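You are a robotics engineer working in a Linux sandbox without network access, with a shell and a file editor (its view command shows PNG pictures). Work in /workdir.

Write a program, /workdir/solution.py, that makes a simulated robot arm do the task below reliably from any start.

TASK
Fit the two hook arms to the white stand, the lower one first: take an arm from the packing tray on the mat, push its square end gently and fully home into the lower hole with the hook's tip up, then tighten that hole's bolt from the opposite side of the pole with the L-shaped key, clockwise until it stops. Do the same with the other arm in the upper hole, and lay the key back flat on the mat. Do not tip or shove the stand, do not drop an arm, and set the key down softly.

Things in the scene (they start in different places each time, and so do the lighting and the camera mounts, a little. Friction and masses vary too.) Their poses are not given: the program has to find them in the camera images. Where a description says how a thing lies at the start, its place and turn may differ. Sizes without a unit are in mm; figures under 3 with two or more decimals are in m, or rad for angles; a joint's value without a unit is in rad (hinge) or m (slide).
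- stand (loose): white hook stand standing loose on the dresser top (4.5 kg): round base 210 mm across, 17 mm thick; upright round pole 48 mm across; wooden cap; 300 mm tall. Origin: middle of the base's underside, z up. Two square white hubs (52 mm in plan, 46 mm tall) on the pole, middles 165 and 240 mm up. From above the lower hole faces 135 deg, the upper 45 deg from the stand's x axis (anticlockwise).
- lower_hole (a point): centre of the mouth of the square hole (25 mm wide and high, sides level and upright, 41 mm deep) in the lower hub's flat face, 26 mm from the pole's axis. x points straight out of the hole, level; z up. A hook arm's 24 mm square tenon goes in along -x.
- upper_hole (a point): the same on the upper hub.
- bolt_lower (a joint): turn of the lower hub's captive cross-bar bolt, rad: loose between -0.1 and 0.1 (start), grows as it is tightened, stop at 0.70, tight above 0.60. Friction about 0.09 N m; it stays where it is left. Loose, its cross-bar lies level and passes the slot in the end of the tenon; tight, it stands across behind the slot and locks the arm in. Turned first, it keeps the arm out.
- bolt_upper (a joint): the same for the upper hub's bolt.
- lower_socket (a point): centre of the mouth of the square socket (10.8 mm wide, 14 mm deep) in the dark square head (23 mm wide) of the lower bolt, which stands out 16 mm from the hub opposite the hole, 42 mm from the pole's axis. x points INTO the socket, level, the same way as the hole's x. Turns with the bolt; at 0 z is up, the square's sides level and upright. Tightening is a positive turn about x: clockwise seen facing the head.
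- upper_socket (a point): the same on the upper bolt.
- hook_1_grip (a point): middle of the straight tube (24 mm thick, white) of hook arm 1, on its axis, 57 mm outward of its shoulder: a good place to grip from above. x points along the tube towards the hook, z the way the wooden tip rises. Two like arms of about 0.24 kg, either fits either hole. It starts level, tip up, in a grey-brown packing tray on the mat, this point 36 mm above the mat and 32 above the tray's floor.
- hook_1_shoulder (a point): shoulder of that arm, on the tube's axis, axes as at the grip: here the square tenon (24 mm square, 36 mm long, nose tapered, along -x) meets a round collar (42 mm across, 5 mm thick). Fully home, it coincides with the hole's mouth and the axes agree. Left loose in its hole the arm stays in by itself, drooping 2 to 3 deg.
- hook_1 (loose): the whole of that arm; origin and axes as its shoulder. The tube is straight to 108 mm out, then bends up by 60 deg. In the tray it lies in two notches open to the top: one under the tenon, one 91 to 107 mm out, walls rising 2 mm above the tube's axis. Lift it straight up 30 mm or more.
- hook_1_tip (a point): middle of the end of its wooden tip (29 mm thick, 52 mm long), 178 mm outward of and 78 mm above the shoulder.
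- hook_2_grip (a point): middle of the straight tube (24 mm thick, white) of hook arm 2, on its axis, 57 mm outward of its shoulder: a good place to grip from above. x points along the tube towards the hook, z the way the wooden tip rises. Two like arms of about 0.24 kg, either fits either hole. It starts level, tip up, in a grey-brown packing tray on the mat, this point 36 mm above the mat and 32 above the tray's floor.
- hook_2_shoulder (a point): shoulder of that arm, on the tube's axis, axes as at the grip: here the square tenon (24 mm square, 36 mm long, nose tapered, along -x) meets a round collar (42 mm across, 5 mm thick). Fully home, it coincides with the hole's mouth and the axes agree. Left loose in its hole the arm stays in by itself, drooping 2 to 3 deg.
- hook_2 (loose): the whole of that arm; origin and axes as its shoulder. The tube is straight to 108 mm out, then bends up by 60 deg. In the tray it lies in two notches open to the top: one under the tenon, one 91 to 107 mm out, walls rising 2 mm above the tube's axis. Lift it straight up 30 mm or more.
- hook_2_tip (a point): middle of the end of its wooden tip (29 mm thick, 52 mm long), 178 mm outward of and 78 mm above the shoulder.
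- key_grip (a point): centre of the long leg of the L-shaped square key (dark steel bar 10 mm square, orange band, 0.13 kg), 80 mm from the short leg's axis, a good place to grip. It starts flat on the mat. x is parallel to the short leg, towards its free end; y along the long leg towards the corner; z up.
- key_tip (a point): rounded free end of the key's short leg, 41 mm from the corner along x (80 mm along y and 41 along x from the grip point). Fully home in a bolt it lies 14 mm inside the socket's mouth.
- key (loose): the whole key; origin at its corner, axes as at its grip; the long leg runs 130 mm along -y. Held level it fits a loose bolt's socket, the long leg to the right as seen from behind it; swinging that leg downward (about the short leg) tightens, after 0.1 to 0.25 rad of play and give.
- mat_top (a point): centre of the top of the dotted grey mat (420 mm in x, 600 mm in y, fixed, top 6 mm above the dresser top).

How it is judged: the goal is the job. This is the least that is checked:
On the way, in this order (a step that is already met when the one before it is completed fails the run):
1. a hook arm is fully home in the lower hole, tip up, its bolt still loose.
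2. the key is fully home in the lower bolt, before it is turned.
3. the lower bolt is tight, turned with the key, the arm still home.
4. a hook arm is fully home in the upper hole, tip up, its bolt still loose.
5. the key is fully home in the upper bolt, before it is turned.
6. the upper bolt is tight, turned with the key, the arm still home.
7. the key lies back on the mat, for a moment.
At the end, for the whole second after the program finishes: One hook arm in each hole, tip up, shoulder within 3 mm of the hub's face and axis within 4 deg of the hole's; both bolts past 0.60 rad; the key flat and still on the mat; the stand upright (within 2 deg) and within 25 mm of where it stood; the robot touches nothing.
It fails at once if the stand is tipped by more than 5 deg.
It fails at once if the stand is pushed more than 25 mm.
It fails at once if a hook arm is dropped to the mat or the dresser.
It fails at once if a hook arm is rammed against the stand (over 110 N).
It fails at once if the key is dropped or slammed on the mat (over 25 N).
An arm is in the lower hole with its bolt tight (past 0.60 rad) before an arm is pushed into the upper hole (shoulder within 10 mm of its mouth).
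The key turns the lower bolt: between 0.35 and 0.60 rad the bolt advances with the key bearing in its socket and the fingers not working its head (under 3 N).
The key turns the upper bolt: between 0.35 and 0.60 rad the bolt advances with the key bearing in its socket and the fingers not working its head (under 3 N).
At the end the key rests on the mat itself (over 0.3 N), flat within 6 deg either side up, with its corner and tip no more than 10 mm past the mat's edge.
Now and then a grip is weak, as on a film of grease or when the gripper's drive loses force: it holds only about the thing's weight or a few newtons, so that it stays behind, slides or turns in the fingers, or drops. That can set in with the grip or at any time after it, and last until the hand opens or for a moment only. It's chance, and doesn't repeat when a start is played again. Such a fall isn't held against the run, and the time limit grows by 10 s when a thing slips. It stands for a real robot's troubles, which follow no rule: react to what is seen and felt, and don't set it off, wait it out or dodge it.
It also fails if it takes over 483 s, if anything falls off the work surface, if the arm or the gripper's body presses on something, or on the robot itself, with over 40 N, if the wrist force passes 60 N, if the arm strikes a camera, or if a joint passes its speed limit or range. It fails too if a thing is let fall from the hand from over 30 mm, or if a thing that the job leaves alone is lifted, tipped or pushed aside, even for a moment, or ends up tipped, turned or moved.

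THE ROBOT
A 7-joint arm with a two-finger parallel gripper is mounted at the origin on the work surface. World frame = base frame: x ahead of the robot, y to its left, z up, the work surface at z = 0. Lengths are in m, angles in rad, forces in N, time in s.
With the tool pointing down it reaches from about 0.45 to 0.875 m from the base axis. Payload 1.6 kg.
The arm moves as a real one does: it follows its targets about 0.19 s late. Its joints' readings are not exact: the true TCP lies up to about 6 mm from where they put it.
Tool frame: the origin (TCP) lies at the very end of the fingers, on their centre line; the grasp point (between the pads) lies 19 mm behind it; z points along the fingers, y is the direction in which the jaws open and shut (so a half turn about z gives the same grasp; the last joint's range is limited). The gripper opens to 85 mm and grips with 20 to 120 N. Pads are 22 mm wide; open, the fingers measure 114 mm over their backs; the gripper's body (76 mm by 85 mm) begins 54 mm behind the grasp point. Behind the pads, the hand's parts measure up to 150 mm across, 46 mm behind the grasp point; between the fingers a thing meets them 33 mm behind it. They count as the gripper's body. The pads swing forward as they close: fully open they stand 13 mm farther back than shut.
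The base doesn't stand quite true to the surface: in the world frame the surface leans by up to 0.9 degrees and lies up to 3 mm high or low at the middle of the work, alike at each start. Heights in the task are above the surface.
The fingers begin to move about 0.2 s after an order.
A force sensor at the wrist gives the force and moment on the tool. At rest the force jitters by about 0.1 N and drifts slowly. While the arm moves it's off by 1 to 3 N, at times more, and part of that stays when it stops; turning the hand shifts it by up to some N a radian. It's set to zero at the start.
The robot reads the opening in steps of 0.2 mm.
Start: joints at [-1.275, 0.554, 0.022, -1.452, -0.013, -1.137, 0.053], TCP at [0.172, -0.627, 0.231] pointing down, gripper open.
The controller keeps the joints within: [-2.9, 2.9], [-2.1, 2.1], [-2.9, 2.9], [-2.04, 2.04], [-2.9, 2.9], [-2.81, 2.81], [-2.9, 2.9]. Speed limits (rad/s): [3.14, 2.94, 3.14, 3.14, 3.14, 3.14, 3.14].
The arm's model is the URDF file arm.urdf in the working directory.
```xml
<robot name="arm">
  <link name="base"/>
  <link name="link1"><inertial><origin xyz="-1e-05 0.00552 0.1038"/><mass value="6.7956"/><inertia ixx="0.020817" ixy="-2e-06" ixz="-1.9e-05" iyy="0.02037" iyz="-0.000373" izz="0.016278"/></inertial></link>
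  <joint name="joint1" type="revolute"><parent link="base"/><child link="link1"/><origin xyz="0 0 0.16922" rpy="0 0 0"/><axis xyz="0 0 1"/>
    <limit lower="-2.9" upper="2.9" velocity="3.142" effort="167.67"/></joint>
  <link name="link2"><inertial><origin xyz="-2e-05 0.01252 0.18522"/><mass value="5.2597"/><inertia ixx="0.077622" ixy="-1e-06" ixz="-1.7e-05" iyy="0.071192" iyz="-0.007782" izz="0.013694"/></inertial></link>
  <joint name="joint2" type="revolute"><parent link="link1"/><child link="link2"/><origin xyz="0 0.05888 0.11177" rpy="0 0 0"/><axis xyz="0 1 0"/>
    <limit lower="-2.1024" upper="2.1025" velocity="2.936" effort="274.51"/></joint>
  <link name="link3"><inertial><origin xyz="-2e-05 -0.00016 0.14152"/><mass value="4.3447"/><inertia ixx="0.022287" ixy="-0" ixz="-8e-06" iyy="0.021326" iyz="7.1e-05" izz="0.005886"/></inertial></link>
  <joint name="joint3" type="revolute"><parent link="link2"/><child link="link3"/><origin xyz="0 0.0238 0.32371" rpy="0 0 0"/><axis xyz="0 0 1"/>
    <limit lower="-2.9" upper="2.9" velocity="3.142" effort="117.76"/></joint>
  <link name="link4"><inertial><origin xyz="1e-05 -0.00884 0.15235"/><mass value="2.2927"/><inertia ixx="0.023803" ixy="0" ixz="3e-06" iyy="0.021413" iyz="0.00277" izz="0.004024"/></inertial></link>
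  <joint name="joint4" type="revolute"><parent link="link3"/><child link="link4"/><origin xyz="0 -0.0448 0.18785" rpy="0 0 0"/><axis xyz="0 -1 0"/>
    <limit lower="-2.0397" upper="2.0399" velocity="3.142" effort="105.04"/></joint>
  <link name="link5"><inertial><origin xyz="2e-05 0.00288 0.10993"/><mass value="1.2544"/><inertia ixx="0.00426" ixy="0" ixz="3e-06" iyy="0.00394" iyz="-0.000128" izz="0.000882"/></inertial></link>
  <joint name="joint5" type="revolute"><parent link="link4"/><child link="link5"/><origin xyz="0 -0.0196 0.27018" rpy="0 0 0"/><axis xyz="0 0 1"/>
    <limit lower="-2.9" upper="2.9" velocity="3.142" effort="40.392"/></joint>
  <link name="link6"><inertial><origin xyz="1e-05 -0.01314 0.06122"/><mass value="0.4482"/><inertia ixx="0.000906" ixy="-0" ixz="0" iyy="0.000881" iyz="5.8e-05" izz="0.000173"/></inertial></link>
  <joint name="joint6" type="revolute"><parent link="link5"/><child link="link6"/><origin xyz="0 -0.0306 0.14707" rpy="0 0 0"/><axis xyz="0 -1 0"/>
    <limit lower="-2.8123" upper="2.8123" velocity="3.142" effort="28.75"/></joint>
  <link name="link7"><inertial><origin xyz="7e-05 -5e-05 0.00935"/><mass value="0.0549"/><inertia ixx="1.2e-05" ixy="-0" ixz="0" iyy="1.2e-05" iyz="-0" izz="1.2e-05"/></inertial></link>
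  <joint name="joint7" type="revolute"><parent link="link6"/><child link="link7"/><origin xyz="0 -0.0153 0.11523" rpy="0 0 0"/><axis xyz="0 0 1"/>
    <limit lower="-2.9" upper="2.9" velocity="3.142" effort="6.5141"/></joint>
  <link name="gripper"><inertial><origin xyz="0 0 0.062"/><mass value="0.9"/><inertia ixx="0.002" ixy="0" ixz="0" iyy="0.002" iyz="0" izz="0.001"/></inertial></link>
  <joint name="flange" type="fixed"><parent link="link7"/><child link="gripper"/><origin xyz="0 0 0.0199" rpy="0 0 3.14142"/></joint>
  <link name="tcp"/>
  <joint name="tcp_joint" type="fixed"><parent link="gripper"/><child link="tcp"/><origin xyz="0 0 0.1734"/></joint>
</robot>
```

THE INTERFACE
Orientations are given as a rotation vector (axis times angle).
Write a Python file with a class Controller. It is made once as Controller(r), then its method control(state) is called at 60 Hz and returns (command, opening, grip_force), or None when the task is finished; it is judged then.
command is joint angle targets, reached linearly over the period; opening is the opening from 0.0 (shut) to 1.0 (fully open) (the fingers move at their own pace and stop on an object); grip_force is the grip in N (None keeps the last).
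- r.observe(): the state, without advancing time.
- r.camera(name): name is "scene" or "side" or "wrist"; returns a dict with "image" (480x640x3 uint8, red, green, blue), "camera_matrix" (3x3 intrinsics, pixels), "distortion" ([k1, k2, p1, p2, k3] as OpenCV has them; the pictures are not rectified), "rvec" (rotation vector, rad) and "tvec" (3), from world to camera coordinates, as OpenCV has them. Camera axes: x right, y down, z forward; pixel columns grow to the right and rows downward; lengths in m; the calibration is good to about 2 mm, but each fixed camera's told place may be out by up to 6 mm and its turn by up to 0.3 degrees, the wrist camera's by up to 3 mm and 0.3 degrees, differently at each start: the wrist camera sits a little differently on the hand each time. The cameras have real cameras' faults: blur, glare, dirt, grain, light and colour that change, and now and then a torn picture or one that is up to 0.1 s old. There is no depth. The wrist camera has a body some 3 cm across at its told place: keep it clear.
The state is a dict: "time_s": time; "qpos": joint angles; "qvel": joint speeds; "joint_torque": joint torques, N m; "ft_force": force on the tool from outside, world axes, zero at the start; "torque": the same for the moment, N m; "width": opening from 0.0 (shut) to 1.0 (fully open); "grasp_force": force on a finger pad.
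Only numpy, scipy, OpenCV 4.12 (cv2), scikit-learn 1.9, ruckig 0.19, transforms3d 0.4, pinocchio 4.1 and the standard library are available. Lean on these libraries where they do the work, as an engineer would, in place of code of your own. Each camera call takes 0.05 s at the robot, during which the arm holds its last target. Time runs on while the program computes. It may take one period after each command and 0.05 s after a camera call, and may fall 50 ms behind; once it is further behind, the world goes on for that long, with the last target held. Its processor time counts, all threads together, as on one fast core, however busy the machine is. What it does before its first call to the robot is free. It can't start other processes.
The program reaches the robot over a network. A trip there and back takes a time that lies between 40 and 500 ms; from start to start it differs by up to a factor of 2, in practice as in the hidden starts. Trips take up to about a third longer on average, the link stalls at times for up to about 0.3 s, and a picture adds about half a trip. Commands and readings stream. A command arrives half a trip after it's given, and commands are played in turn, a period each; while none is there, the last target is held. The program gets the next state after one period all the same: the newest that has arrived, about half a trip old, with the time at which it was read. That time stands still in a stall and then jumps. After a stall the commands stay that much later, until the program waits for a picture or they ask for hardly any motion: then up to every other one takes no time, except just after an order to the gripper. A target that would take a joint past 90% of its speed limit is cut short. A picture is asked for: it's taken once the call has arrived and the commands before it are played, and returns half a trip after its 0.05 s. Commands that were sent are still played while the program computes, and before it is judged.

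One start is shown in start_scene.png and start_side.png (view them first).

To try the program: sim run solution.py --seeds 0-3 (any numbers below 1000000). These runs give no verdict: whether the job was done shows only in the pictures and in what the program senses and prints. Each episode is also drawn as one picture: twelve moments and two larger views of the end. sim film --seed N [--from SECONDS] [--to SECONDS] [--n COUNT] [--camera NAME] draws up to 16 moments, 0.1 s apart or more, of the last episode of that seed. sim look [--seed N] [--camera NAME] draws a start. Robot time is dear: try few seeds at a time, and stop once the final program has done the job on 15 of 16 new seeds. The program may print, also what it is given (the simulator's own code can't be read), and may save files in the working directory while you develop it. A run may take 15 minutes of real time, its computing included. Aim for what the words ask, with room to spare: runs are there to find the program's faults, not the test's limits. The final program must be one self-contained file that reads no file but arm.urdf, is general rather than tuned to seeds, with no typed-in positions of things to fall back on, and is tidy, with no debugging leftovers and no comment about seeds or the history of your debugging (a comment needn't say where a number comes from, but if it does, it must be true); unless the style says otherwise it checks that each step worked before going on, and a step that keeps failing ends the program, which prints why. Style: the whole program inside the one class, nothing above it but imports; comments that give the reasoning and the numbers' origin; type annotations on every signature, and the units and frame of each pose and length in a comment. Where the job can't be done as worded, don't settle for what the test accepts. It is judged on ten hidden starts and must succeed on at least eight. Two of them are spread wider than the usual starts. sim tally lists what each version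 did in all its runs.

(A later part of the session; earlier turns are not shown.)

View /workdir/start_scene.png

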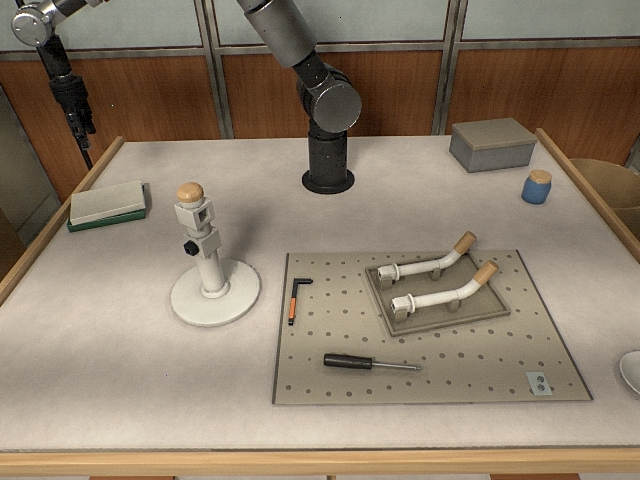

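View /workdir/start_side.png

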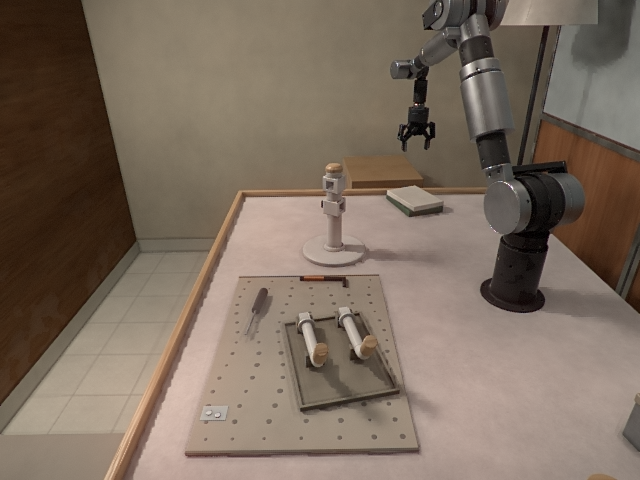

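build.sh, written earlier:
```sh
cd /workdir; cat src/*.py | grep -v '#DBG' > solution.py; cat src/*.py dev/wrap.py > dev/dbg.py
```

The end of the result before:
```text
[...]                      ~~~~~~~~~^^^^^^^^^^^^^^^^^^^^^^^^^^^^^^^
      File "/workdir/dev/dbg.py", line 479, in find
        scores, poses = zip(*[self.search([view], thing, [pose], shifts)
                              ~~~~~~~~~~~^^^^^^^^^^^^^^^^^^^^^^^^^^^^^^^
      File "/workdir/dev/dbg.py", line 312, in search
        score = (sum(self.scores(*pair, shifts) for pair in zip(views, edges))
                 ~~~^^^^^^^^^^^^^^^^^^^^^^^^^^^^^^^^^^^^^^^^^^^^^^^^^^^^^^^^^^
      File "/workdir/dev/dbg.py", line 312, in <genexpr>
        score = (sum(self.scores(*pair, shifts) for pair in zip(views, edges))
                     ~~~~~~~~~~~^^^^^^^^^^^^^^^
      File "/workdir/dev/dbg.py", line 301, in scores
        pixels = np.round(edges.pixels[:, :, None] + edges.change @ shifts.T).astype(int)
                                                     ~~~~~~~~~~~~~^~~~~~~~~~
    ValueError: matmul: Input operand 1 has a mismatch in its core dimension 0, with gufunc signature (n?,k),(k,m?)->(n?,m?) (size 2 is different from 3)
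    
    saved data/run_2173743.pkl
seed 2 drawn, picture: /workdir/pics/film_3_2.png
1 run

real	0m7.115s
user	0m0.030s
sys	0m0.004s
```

```bash
cd /workdir; sed -i 's/self.grid(0.003, 0.015, 0.015), (0.0/self.grid(0.003, 0.015, 0.015, 0), (0.0/' src/20_vision.py; sh build.sh; wc -l src/*; time sim run dev/dbg.py --seeds 2
```

```text
   65 src/00_head.py
  160 src/10_geom.py
  263 src/20_vision.py
  194 src/30_motion.py
  132 src/40_job.py
  814 total
seed 2: ran (181.93 s, 27.13 s of it while the program computed)
  peaks (forces smoothed over 0.04 s; joint_speed as a share of its limit): {'wrist_N': 15.68, 'joint_speed': 0.46}
  printed:
    0.195 0.033 0.023 0.020 0.036 0.051 0.081 0.019 0.022 0.023 0.150 0.029 0.020 0.020 the stand
    0.051 0.031 0.153 0.143 0.044 0.085 0.066 0.052 0.052 0.054 0.075 0.048 a hook arm
    0.051 0.031 0.143 0.044 0.085 0.066 0.052 0.054 0.054 0.075 0.048 a hook arm
    0.033 0.036 0.061 0.061 0.067 0.173 0.089 0.070 0.067 0.056 0.117 0.077 0.101 the key
      45.0 bolt 0 -0.02 [ 0.25  0.1  -0.27 -7.54 -0.   -0.  ] 0.656
      45.0 bolt 1 0.08 [ -0.07  -0.27  -0.17 103.95  -0.    -0.  ] 0.781
      45.0 cal [ 0.57  1.15  1.05 -1.87 -1.74 -1.47 -2.39] [ 1.56 -4.29  0.71 -8.11 -5.33 -1.04 -1.62] [ 566.08 -250.86   -1.52    0.3     0.19   -7.07] [466.5  195.37  45.07   1.06   0.13  64.93] [556.39 152.75  43.75   0.85   0.26  64.75] [453.96  24.8   10.66  -0.    -0.22  80.97]
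      45.0 scene the stand 0.76 [0.46 1.29 0.15]
      45.0 scene a hook arm 0.73 [-0.85  0.18 -0.56]
      45.0 scene a hook arm 0.73 [-0.77 -0.62  0.01]
      45.0 scene the key 0.87 [0.57 0.22 0.5 ]
      45.0 side the stand 0.8 [-0.06  1.57  0.71]
      45.0 side a hook arm 0.78 [-1.06 -0.64 -1.77]
      45.0 side a hook arm 0.68 [-0.22 -0.81 -0.48]
      45.0 side the key 0.62 [-0.12 -0.05 -0.04]
      45.0 wrist the stand 0.66 [ 0.38  0.05 -0.28]
      45.0 wrist the stand 0.7 [-0.65  0.27 -0.67]
      45.0 wrist the stand 0.64 [-0.53 -0.37 -0.47]
      45.0 wrist the stand 0.8 [-0.01 -0.3  -0.52]
      45.0 wrist the key 0.82 [-0.06  0.09 -0.17]
      45.0 wrist the key 0.89 [ 0.07 -0.02  0.04]
      45.0 wrist a hook arm 0.74 [-0.01 -0.4   0.26]
      45.0 wrist a hook arm 0.76 [ 0.07 -0.36  0.32]
      45.0 wrist a hook arm 0.77 [0.7  0.13 1.92]
      45.0 wrist a hook arm 0.76 [0.49 0.29 1.29]
      58.0 hover [ 1.54 -0.09  0.01 -0.36 -0.13 -4.39]
      61.4 down [-0.13  0.06  0.29  0.01  0.02  0.  ]
      62.2 shut [ -1.39  -0.23 -14.04   0.01  -0.     0.03] 21.069 97.321
      64.0 up [ 0.02  0.04  3.07  0.01 -0.01  0.  ] 21.069 97.936
      67.3 inhand [ -0.34  -0.46   0.43 -10.38   2.58  -3.2 ] 0.103
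      67.3 inhand [-0.26 -0.37 -0.24 11.31 12.07  9.01] 0.689
      67.3 inhand [-0.58 -0.5   0.18 -5.2   4.07 -2.67] 0.602
      71.7 [36.  0.  0.] [36.01  0.03 -0.02] [ 0.1  -0.01  0.07  0.    0.01  0.  ]
      72.9 [34. -0.  0.] [34.04 -0.01 -0.02] [ 0.03  0.03 -0.03 -0.    0.01  0.  ]
      74.1 [33.  0.  0.] [33.06  0.07 -0.05] [ 0.32  0.28  0.01  0.01 -0.02 -0.01]
      75.2 [32.    0.01  0.  ] [31.89  0.13  0.05] [ 0.01  0.38 -0.05  0.01  0.   -0.02]
      76.2 [31.    0.03  0.  ] [30.96  0.18  0.01] [-0.19  0.54  0.12 -0.03 -0.04  0.01]
      77.3 [30.    0.05  0.  ] [29.97  0.13 -0.  ] [-0.3   0.62 -0.05 -0.   -0.03 -0.01]
      78.4 [29.    0.07  0.  ] [29.    0.08 -0.  ] [-0.26  0.52 -0.32 -0.   -0.03 -0.01]
      79.6 [27.    0.09 -0.01] [27.03  0.11 -0.03] [-0.03  0.38 -0.18  0.02 -0.01 -0.01]
      80.9 [24.    0.11 -0.02] [24.08  0.05 -0.05] [-0.12  0.39 -0.19  0.04 -0.03 -0.02]
      82.2 [20.    0.13 -0.02] [20.08  0.06 -0.05] [-0.27  0.53 -0.14  0.02 -0.05 -0.01]
      83.6 [15.    0.15 -0.03] [15.12  0.08 -0.07] [ 0.33  0.37 -0.13  0.06  0.   -0.02]
      85.0 [10.    0.16 -0.04] [10.22  0.08 -0.04] [ 2.31  0.25  1.84  0.04 -0.19 -0.01]
      86.3 [6.   0.17 0.04] [5.96 0.11 0.08] [ 2.3  -0.02  2.89 -0.01 -0.25 -0.01]
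      87.6 [4.   0.17 0.15] [4.05 0.15 0.11] [ 2.43 -0.31  2.7   0.   -0.25 -0.02]
      88.8 [2.   0.16 0.26] [1.96 0.2  0.35] [ 2.55 -0.46  3.67  0.02 -0.29 -0.01]
      89.9 [1.   0.14 0.41] [1.9  0.21 0.1 ] [ 6.05 -0.87  5.23 -0.03 -0.4  -0.02]
      90.9 [0.5  0.1  0.62] [1.6  0.26 0.19] [ 6.46 -0.88  4.98 -0.01 -0.38 -0.01]
      91.9 [0.   0.07 0.82] [1.15 0.3  0.34] [ 6.44 -0.75  4.68  0.01 -0.38 -0.01]
      92.9 [-0.5   0.04  1.  ] [0.71 0.32 0.46] [ 6.43 -0.72  4.48  0.02 -0.39 -0.01]
      93.9 [-1.    0.01  1.18] [0.24 0.34 0.59] [ 6.32 -0.53  4.19  0.   -0.41 -0.01]
      95.0 [-1.5  -0.01  1.35] [-0.22  0.36  0.72] [ 6.4  -0.49  4.04  0.01 -0.39 -0.  ]
      96.0 [-2.   -0.03  1.51] [-0.69  0.36  0.84] [ 6.28 -0.29  3.82 -0.03 -0.42  0.01]
      96.9 [-2.5  -0.04  1.67] [-1.17  0.37  0.96] [ 6.22 -0.27  3.47 -0.03 -0.42  0.01]
     102.0 stand [-0.56 -0.56 -0.01 -0.    0.01  2.6 ]
     102.0 hook [  2.46   0.04  -0.1  -40.29  28.99 -18.78]
     105.5 hover [-0.06  0.08 -0.   -0.01  0.    1.66]
     109.0 down [ 0.26 -0.02 -0.15 -0.01 -0.05 -0.  ]
     109.8 shut [ -1.55   0.88 -14.4   -0.02  -0.09   0.01] 6.45 99.011
     111.4 up [ 0.4   0.02  1.44 -0.   -0.04 -0.01] 6.45 98.147
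     116.0 inhand [ -0.46  -0.29   0.71 -34.53  33.88  -5.4 ] 0.459
     116.0 inhand [  0.14  -0.4   -0.24  -1.18 -18.67   4.83] 0.821
     116.0 inhand [ -0.14   1.06  -0.52   3.03 -19.42   1.83] 0.753
     120.5 [-14.   0.   0.] [-14.04   0.07   0.04] [-0.21  0.2   0.07 -0.04 -0.04 -0.02]
     121.7 [-12.     0.01   0.  ] [-12.05   0.1    0.04] [ 0.01  0.13 -0.09 -0.02 -0.01  0.  ]
     122.7 [-11.     0.01  -0.  ] [-11.04   0.07   0.05] [-0.07  0.05  0.29 -0.04 -0.01 -0.  ]
     123.8 [-10.     0.02   0.01] [-10.04   0.09   0.07] [-0.32  0.11  0.11 -0.03 -0.06 -0.03]
     124.9 [-9.    0.02  0.02] [-8.97 -0.1   0.03] [-0.35  0.35  0.03 -0.06 -0.07 -0.03]
     126.0 [-8.    0.03  0.02] [-7.98 -0.03  0.03] [-0.2   0.41 -0.12 -0.01 -0.04 -0.01]
     127.1 [-7.    0.05  0.01] [-6.94 -0.06 -0.01] [-0.17  0.97 -0.14 -0.   -0.01  0.03]
     128.5 [-5.    0.09  0.01] [-4.99  0.02  0.03] [-0.36  0.84  0.03 -0.   -0.05  0.01]
     129.7 [-3.    0.12  0.01] [-3.    0.11  0.02] [-0.43  0.68 -0.06 -0.04 -0.07 -0.02]
     130.8 [-2.    0.15  0.  ] [-2.03  0.15  0.05] [-0.24  0.32 -0.01 -0.04 -0.04 -0.01]
     131.8 [-1.    0.16  0.  ] [-1.04  0.19  0.05] [-0.2   0.1  -0.06 -0.02 -0.04 -0.01]
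     132.8 [-0.5   0.17  0.  ] [-0.52  0.16  0.05] [-0.13  0.16 -0.14 -0.01 -0.03 -0.01]
     133.8 [ 0.    0.17 -0.  ] [-0.    0.16  0.05] [-0.16  0.24 -0.02 -0.02 -0.03 -0.01]
     134.8 [ 0.5   0.18 -0.  ] [0.39 0.38 0.04] [-0.12 -0.05  0.    0.01 -0.03 -0.01]
     135.8 [ 1.    0.18 -0.  ] [0.82 0.12 0.07] [-1.18  0.15 -0.11  0.02 -0.01  0.  ]
     136.8 [ 1.5   0.19 -0.01] [1.3  0.12 0.09] [-2.48 -0.4  -0.22  0.02  0.03 -0.01]
     137.8 [ 2.    0.17 -0.02] [1.84 0.15 0.04] [-3.86 -0.44 -0.14 -0.01  0.06 -0.02]
     138.8 [ 2.5   0.15 -0.02] [2.31 0.13 0.06] [-5.1  -0.59 -0.39  0.02  0.11 -0.01]
     139.8 [ 3.    0.13 -0.04] [2.56 0.03 0.09] [-5.75 -0.57 -0.39  0.    0.13 -0.01]
     141.0 0 [-5.29 -0.06 -0.67 -0.03  0.12 -0.  ] 6.45
     142.5 0.1 [-5.46 -0.   -0.75 -0.17  0.08 -0.01] 6.45
     144.1 0.2 [-5.36 -0.04 -0.31 -0.29  0.08 -0.  ] 6.45
     145.8 0.3 [-5.35  0.12 -0.21 -0.41  0.08 -0.  ] 6.45
     147.6 0.4 [-4.25  0.03  0.21 -0.47  0.06  0.03] 6.45
     149.1 0.5 [-3.03  1.85  0.94 -0.49  0.02  0.09] 6.45
     150.6 0.6 [-2.48  3.63  2.29 -0.57 -0.06  0.1 ] 6.45
     151.9 0.65 [-1.66  4.35  3.44 -0.55 -0.09  0.15] 6.45
     153.2 0.7 [-1.64  4.98  4.92 -0.63 -0.14  0.14] 6.45
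     154.4 0.74 [-1.57  5.38  5.48 -0.65 -0.15  0.15] 6.45
     155.7 0.78 [-1.13  5.22  6.28 -0.72 -0.15  0.2 ] 6.45
     156.9 0.82 [-1.11  5.16  6.59 -0.7  -0.17  0.19] 6.45
     158.1 0.86 [-1.18  5.13  6.96 -0.69 -0.2   0.17] 6.45
     159.4 0.9 [-1.33  5.22  7.5  -0.75 -0.22  0.12] 6.45
     160.6 0.94 [-1.28  5.03  7.87 -0.78 -0.22  0.14] 6.45
     162.1 0.85 [-1.66  9.37  7.25 -0.52 -0.22  0.27] 6.45
     163.6 0.75 [-1.83  9.19  6.09 -0.43 -0.19  0.26] 6.45
     164.9 0.7 [-1.84  9.15  5.62 -0.43 -0.17  0.24] 6.45
     169.2 air 0.9 [-0.24  0.06  0.14 -0.73 -0.02 -0.04]
     170.8 air 0.7 [-0.02  0.29 -0.28 -0.56 -0.01 -0.  ]
     172.8 air 0.35 [-0.26  0.16 -0.18 -0.32 -0.04 -0.04]
     174.7 air 0 [-0.04  0.02  0.12 -0.02 -0.01 -0.  ]
     174.7 inhand [ -0.2   -0.57   0.92 -35.7   19.44  -8.24] 0.485
     174.7 inhand [  0.13  -0.43  -0.26  -1.07 -18.73   4.39] 0.819
     174.7 inhand [-0.06  0.24  0.22 -5.53  4.66 -2.92] 0.757
     179.6 bolt 0 0.73 [  0.27  -0.84   0.57 667.7    0.     0.  ] 0.265
     179.6 deque([30, 30, 32, 31, 30], maxlen=5)
    saved data/run_2178792.pkl
seed 2 drawn, picture: /workdir/pics/film_4_2.png
1 run

real	3m52.520s
user	0m0.023s
sys	0m0.012s
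```

```bash
cd /workdir; cat >> dev/util.py <<'E'
def load(f=None):
    f=f or sorted(glob.glob('data/run_*.pkl'))[-1]
    if not f.endswith('pkl'): f='data/run_%s.pkl'%f
    d=pickle.load(open(f,'rb')); s=Controller(None)
    V=[s.make_view(*p['args']) for p in d['pics']]
    s.mount=np.linalg.inv(s.tool_pose(V[2].joints))@s.camera_pose(V[2])
    s.joint_error=d['je'].copy(); s.camera_error={k:v.copy() for k,v in d['ce'].items()}
    return d,s,V
def at(d,s,i):
    p=d['pics'][min(i,len(d['pics'])-1)]
    for t,T in zip(s.things,p['poses']): t.pose=T
    s.bolts=list(p['bolts']); s.stand.shape=s.stand_shape(s.bolts)
def img(d,i):
    c=d['pics'][i]['args'][1]; return cv2.undistort(c['image'],np.array(c['camera_matrix']),np.array(c['distortion']))
E
cat > dev/show.py <<'E'
from util import *
d,s,V=load(sys.argv[1] if sys.argv[1]!='-' else None)
print([(i,p['args'][0][:2],round(p['t'])) for i,p in enumerate(d['pics'])])
ims=[]
for i in map(int,sys.argv[2:]):
    j=i
    while j<len(V)-1 and (d['pics'][j]['poses'][0] is None or (j<11)): j+=1
    at(d,s,j); v=V[i]
    ims.append(overlay(s,v,img(d,i),[(t,t.pose) for t in s.things if t.pose is not None]+[(Record(shape=s.hand_shape(v.gap)),s.tool_pose(v.joints))],1.5))
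if ims: tile(ims,2)
E
python3 dev/show.py - 10 11 12 15 17 23
```

View /workdir/m.png

View /workdir/pics/film_4_2.png

```text
[(0, 'sc', 1), (1, 'si', 1), (2, 'wr', 1), (3, 'wr', 21), (4, 'wr', 25), (5, 'wr', 28), (6, 'wr', 31), (7, 'wr', 35), (8, 'wr', 39), (9, 'wr', 42), (10, 'wr', 45), (11, 'wr', 58), (12, 'wr', 67), (13, 'sc', 67), (14, 'si', 67), (15, 'wr', 102), (16, 'wr', 105), (17, 'wr', 116), (18, 'sc', 116), (19, 'si', 116), (20, 'wr', 175), (21, 'sc', 175), (22, 'si', 175), (23, 'wr', 180)]
```

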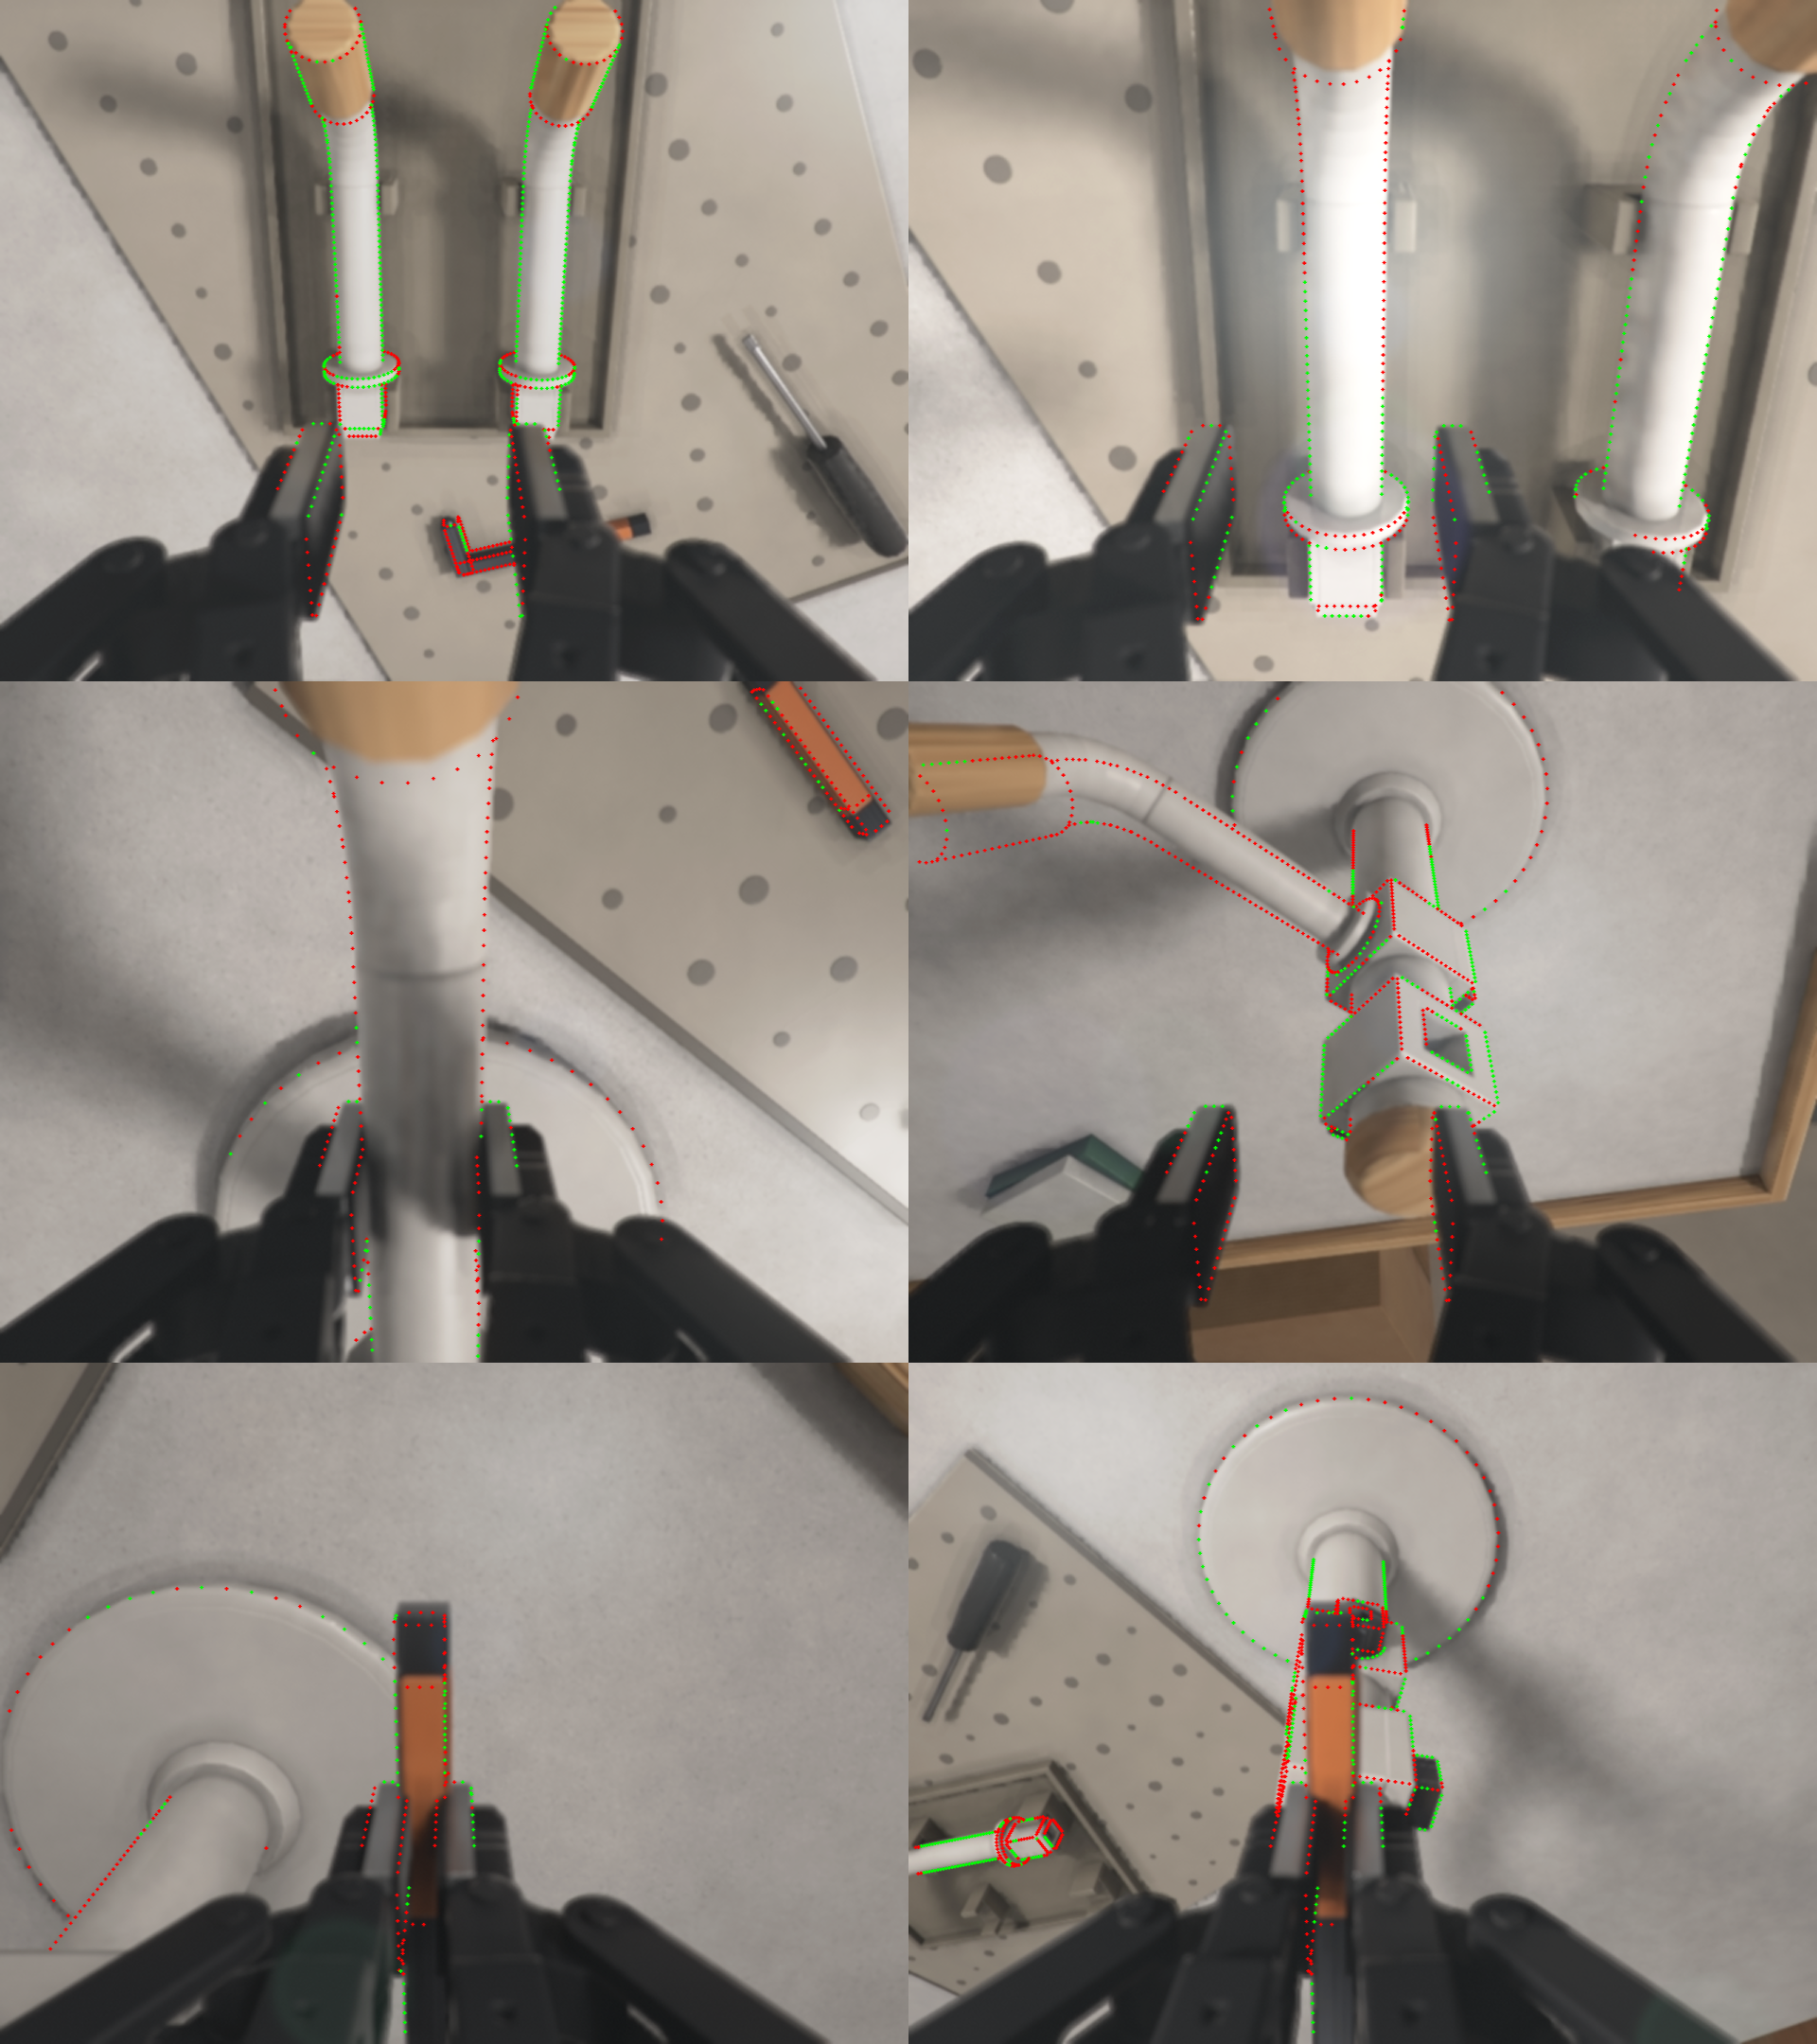

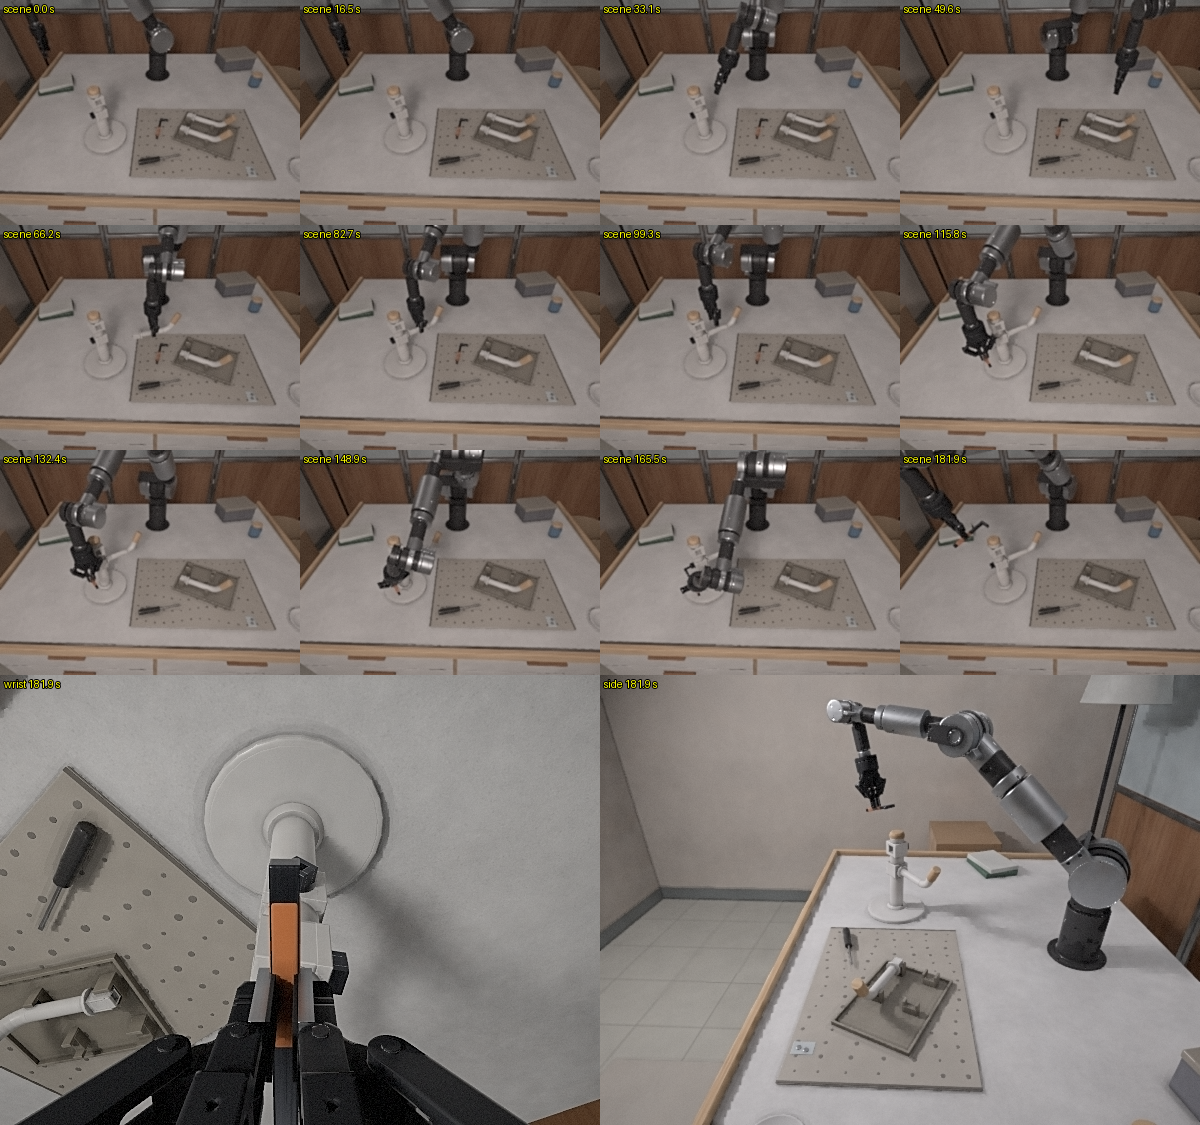

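```bash
cd /workdir; sim film --seed 2 --from 86 --to 96.5 --n 4 --camera wrist; cat > dev/p2.py <<'E'
    def run(s):
        yield from s.line(P(z=.17)@s.fk(s.q),1.2)
        yield from s.go(P(.6,.1,.4,rx=np.pi)); yield from s.go(P(.6,.12,.2)@P(ry=.0)@P(rx=np.pi))
        q=s.q.copy()
        for j in range(7):
            for sg in (1,-1):
                for i in range(1,41):
                    s.q=q.copy(); s.q[j]+=-sg*.03*np.sin(np.pi*i/40)**2; yield
                yield from s.wait(.2); yield from s.pic('%d%+d'%(j,sg))
E
(sed '/def run/,$d; s/p1.pkl/p2.pkl/' dev/p1.py; cat dev/p2.py) > dev/p2r.py; sim run dev/p2r.py --seeds 2
cat > dev/a2.py <<'E'
from util import *
l,p=pickle.load(open('data/p2.pkl','rb')); s=Controller(None)
for j in range(7):
    a,b=p[2*j:2*j+2]; g=[cv2.cvtColor(c['image'],7) for c in (a,b)]
    m=np.zeros((480,640),'u1'); m[20:280,20:620]=1
    x=cv2.goodFeaturesToTrack(g[0],80,.05,15,mask=m); y,_,_=cv2.calcOpticalFlowPyrLK(*g,x,None); x=x[:,0];y=y[:,0]
    va,vb=[s.make_view('wrist',c,c['q'],0) for c in (a,b)]
    C=s.camera_pose(va); r=np.linalg.solve(va.matrix,np.c_[x,np.ones(len(x))].T).T@C[:3,:3].T; X=C[:3,3]+r*((.01-C[2,3])/r[:,2:])
    p0=s.project(vb,X)[0]; s.joint_error[j]=1e-3; J=s.project(vb,X)[0]-p0; s.joint_error[j]=0
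    e=y-p0; k=np.median((e*J).sum(1)/(J*J).sum(1)); print(j,'true-told (neg approach minus pos) mrad',k.round(2),'res',np.median(e-k*J,0),(b['q']-a['q'])*1e3)
d=pickle.load(open('data/run_2178792.pkl','rb'))
for st,q,op in d['log'][::12]:
    if 87<st['time_s']<93 or 96<st['time_s']<99: print(round(st['time_s'],1),st['ft_force'],round(st['grasp_force']),round(st['width']*85,1),(st['qpos']-q)*1e3)
E
python3 dev/a2.py; ls -t pics | head -3
```

```text
picture: /workdir/pics/part_0_2.png
seed 2: ran (35.51 s)
  peaks (forces smoothed over 0.04 s; joint_speed as a share of its limit): {'wrist_N': 1.8, 'joint_speed': 0.5}
  printed:
    [ 0.21  0.39  0.   -1.3  -0.   -1.46  0.21]
    [ 0.24  0.52  0.   -1.6  -0.   -1.03  0.24]
seed 2 drawn, picture: /workdir/pics/film_5_2.png
1 run
0 true-told (neg approach minus pos) mrad -0.02 res [ 0.   -0.02] [-0.36  0.    0.35 -0.02  0.01 -0.01 -0.  ]
1 true-told (neg approach minus pos) mrad -0.02 res [-0.   -0.03] [-0.   -0.03 -0.02  0.34 -0.01 -0.    0.01]
2 true-told (neg approach minus pos) mrad 0.01 res [0. 0.] [-0.68 -0.    0.02 -0.05 -0.01  0.01 -0.12]
3 true-told (neg approach minus pos) mrad 0.04 res [-0.02 -0.02] [ 0.01 -0.25 -0.    0.04  0.01  0.44 -0.  ]
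4 true-told (neg approach minus pos) mrad -0.02 res [-0.01 -0.02] [ 0.   -0.   -0.    0.01  0.02  0.02  0.  ]
5 true-told (neg approach minus pos) mrad -0.01 res [0. 0.] [-0.01  0.    0.01 -0.    0.01  0.02  0.  ]
6 true-told (neg approach minus pos) mrad -0.01 res [ 0. -0.] [ 0.01 -0.01  0.01  0.    0.    0.   -0.  ]
87.2 [-1.87  2.66  0.52] 38 22.6 [ 0.97 -0.83  0.02 -1.67 -0.02  0.64  0.75]
87.4 [-1.66  2.5   0.3 ] 38 22.6 [ 0.07  0.01  0.04 -0.15  0.03  0.14  0.1 ]
87.6 [-1.51  2.54  0.19] 38 22.6 [ 0.03  0.02  0.03 -0.06  0.03  0.02 -0.  ]
87.8 [-1.81  2.67  0.08] 38 22.6 [ 0.52 -0.45  0.04 -0.94 -0.05  0.43  0.41]
88.0 [-1.59  2.83  0.1 ] 38 22.6 [ 2.23 -2.08 -0.01 -4.   -0.31  1.92  1.79]
88.2 [-1.89  2.79 -0.21] 38 22.6 [ 2.6  -2.43 -0.11 -4.58 -0.37  2.07  2.03]
88.4 [-1.2   2.47  0.11] 38 22.6 [ 1.33 -1.29 -0.11 -2.29 -0.37  1.17  1.01]
88.6 [-2.01  2.36  1.4 ] 98 20.9 [ 0.09 -0.14 -0.11 -0.11 -0.01  0.23  0.14]
88.8 [-1.51  2.54  1.23] 98 20.9 [ 0.01 -0.11 -0.11  0.02  0.   -0.03  0.  ]
89.0 [-1.59  2.65  1.09] 98 20.9 [ 0.45 -0.51 -0.12 -0.81 -0.05  0.44  0.34]
89.2 [-1.74  2.64  1.22] 98 20.9 [ 1.25 -1.22 -0.11 -2.36 -0.13  1.29  0.97]
89.4 [-2.22  2.59  1.74] 98 20.9 [ 1.25 -1.02 -0.13 -2.19 -0.14  1.04  0.92]
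89.6 [-3.16  5.2   2.54] 98 20.9 [ 0.68 -0.33 -0.09 -1.07  0.5  -0.84  0.15]
89.8 [-3.4   5.69  2.8 ] 98 20.9 [ 0.49 -0.03 -0.07 -0.58  0.69 -1.65 -0.11]
90.0 [-3.28  5.54  2.83] 98 20.9 [ 0.58 -0.07 -0.08 -0.79  0.7  -1.55 -0.07]
90.2 [-3.44  5.65  2.73] 98 20.9 [ 1.06 -0.39 -0.08 -1.87  0.73 -0.77  0.22]
90.4 [-3.68  5.7   2.67] 98 20.9 [ 1.06 -0.4  -0.08 -1.9   0.74 -0.74  0.22]
90.6 [-3.35  5.84  2.35] 98 20.9 [ 0.71 -0.16 -0.08 -1.17  0.74 -1.5   0.  ]
90.8 [-3.61  5.96  2.5 ] 98 20.9 [ 0.53  0.04 -0.08 -0.76  0.75 -1.95 -0.1 ]
91.0 [-3.76  5.9   2.46] 98 20.9 [ 0.58  0.   -0.08 -0.9   0.75 -1.87 -0.15]
91.2 [-3.57  6.06  2.46] 98 20.9 [ 1.09 -0.34 -0.07 -2.05  0.77 -1.07  0.16]
91.4 [-3.8   6.25  2.51] 98 20.9 [ 1.1  -0.36 -0.07 -2.09  0.78 -1.04  0.17]
91.6 [-3.78  5.69  2.27] 98 20.9 [ 0.71 -0.14 -0.08 -1.36  0.76 -1.47  0.1 ]
91.8 [-3.65  5.91  2.25] 98 20.9 [ 0.47  0.08 -0.08 -0.87  0.78 -2.02 -0.04]
92.0 [-3.87  5.92  2.35] 98 20.9 [ 0.47  0.09 -0.07 -0.87  0.78 -2.04 -0.11]
92.2 [-3.72  5.88  2.13] 98 20.9 [ 0.99 -0.28 -0.08 -2.01  0.79 -1.26  0.19]
92.4 [-3.77  5.85  2.29] 98 20.9 [ 1.05 -0.33 -0.07 -2.17  0.81 -1.15  0.24]
92.6 [-3.87  5.37  1.9 ] 98 20.9 [ 0.84 -0.24 -0.09 -1.67  0.8  -1.52  0.17]
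92.8 [-3.91  5.85  2.09] 98 20.9 [ 0.45  0.11 -0.08 -0.98  0.81 -2.04 -0.03]
93.0 [-3.64  5.78  2.09] 98 20.9 [ 0.46  0.12 -0.08 -0.96  0.8  -2.12 -0.02]
96.2 [-4.07  5.57  1.3 ] 98 20.9 [ 0.89 -0.14 -0.08 -2.14  0.84 -1.58  0.35]
96.4 [-3.98  5.5   1.57] 98 20.9 [ 1.   -0.23 -0.08 -2.38  0.84 -1.41  0.42]
96.6 [-3.99  4.69  0.91] 98 20.9 [ 0.83 -0.17 -0.09 -1.99  0.81 -1.68  0.28]
96.8 [-3.8   5.42  1.11] 98 20.9 [ 0.4   0.24 -0.08 -1.21  0.83 -2.13  0.01]
97.0 [-4.09  5.6   1.05] 98 20.9 [ 0.39  0.25 -0.08 -1.16  0.84 -2.23  0.02]
97.2 [-4.07  5.51  1.01] 98 20.9 [ 0.39  0.27 -0.08 -1.14  0.83 -2.25  0.01]
97.4 [-3.85  5.46  0.82] 98 20.9 [ 0.39  0.25 -0.08 -1.14  0.84 -2.27  0.  ]
97.6 [-0.31  0.13 -0.23] 0 36.5 [-0.24  0.33 -0.15  0.67  0.72  0.63  0.03]
97.8 [-0.4   0.14 -0.06] 0 44.9 [-0.58  0.33 -0.15  0.93  0.73  0.62  0.03]
98.0 [-0.4   0.25 -0.04] 0 44.9 [-0.7   3.79 -0.14 -1.03  2.74  5.69 -1.73]
98.2 [-0.43  0.17  0.  ] 0 44.9 [ -1.21  21.22  -0.15 -11.69  12.16  32.01 -10.45]
98.4 [-0.38  0.22 -0.28] 0 44.9 [ -1.93  46.17  -0.14 -29.2   25.38  72.08 -22.53]
98.6 [-0.1   0.65  0.78] 0 44.9 [ -2.54  59.04  -0.14 -41.82  31.3   94.42 -27.88]
98.8 [-0.47  0.35  0.09] 0 44.9 [ -2.75  42.81  -0.15 -34.39  22.8   73.67 -20.34]
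99.0 [-0.71  0.51  0.49] 0 44.9 [ -1.71  19.13  -0.15 -16.99  10.41  35.47  -9.37]
film_5_2.png
part_0_2.png
film_4_2.png
```

View /workdir/pics/part_0_2.png

```bash
cd /workdir; python3 -c "
import pickle
d=pickle.load(open('data/run_2178792.pkl','rb'));p=0
for st,q,op in d['log']:
    if abs(st['grasp_force']-p)>8: p=st['grasp_force']; print(round(st['time_s'],2),round(p),round(st['width']*85,1),end=' | ')
"
```

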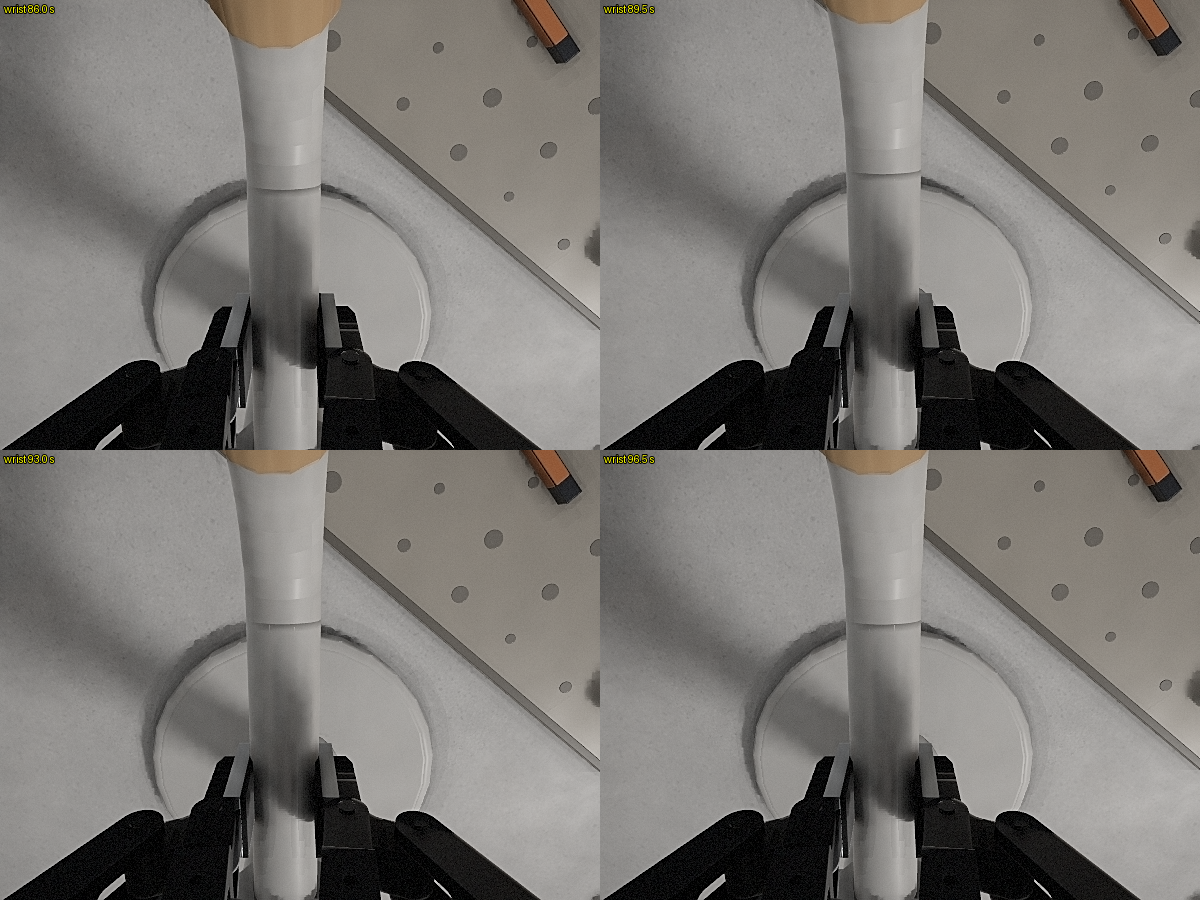

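```text
62.07 58 22.1 | 62.08 90 21.5 | 62.83 98 21.1 | 64.43 63 21.9 | 64.44 54 22.1 | 64.47 44 22.4 | 88.56 81 21.3 | 88.58 98 20.9 | 97.47 72 21.5 | 97.48 12 23.2 | 97.49 0 24.5 | 109.63 52 8.2 | 109.64 77 7.3 | 109.66 100 6.4 |
```

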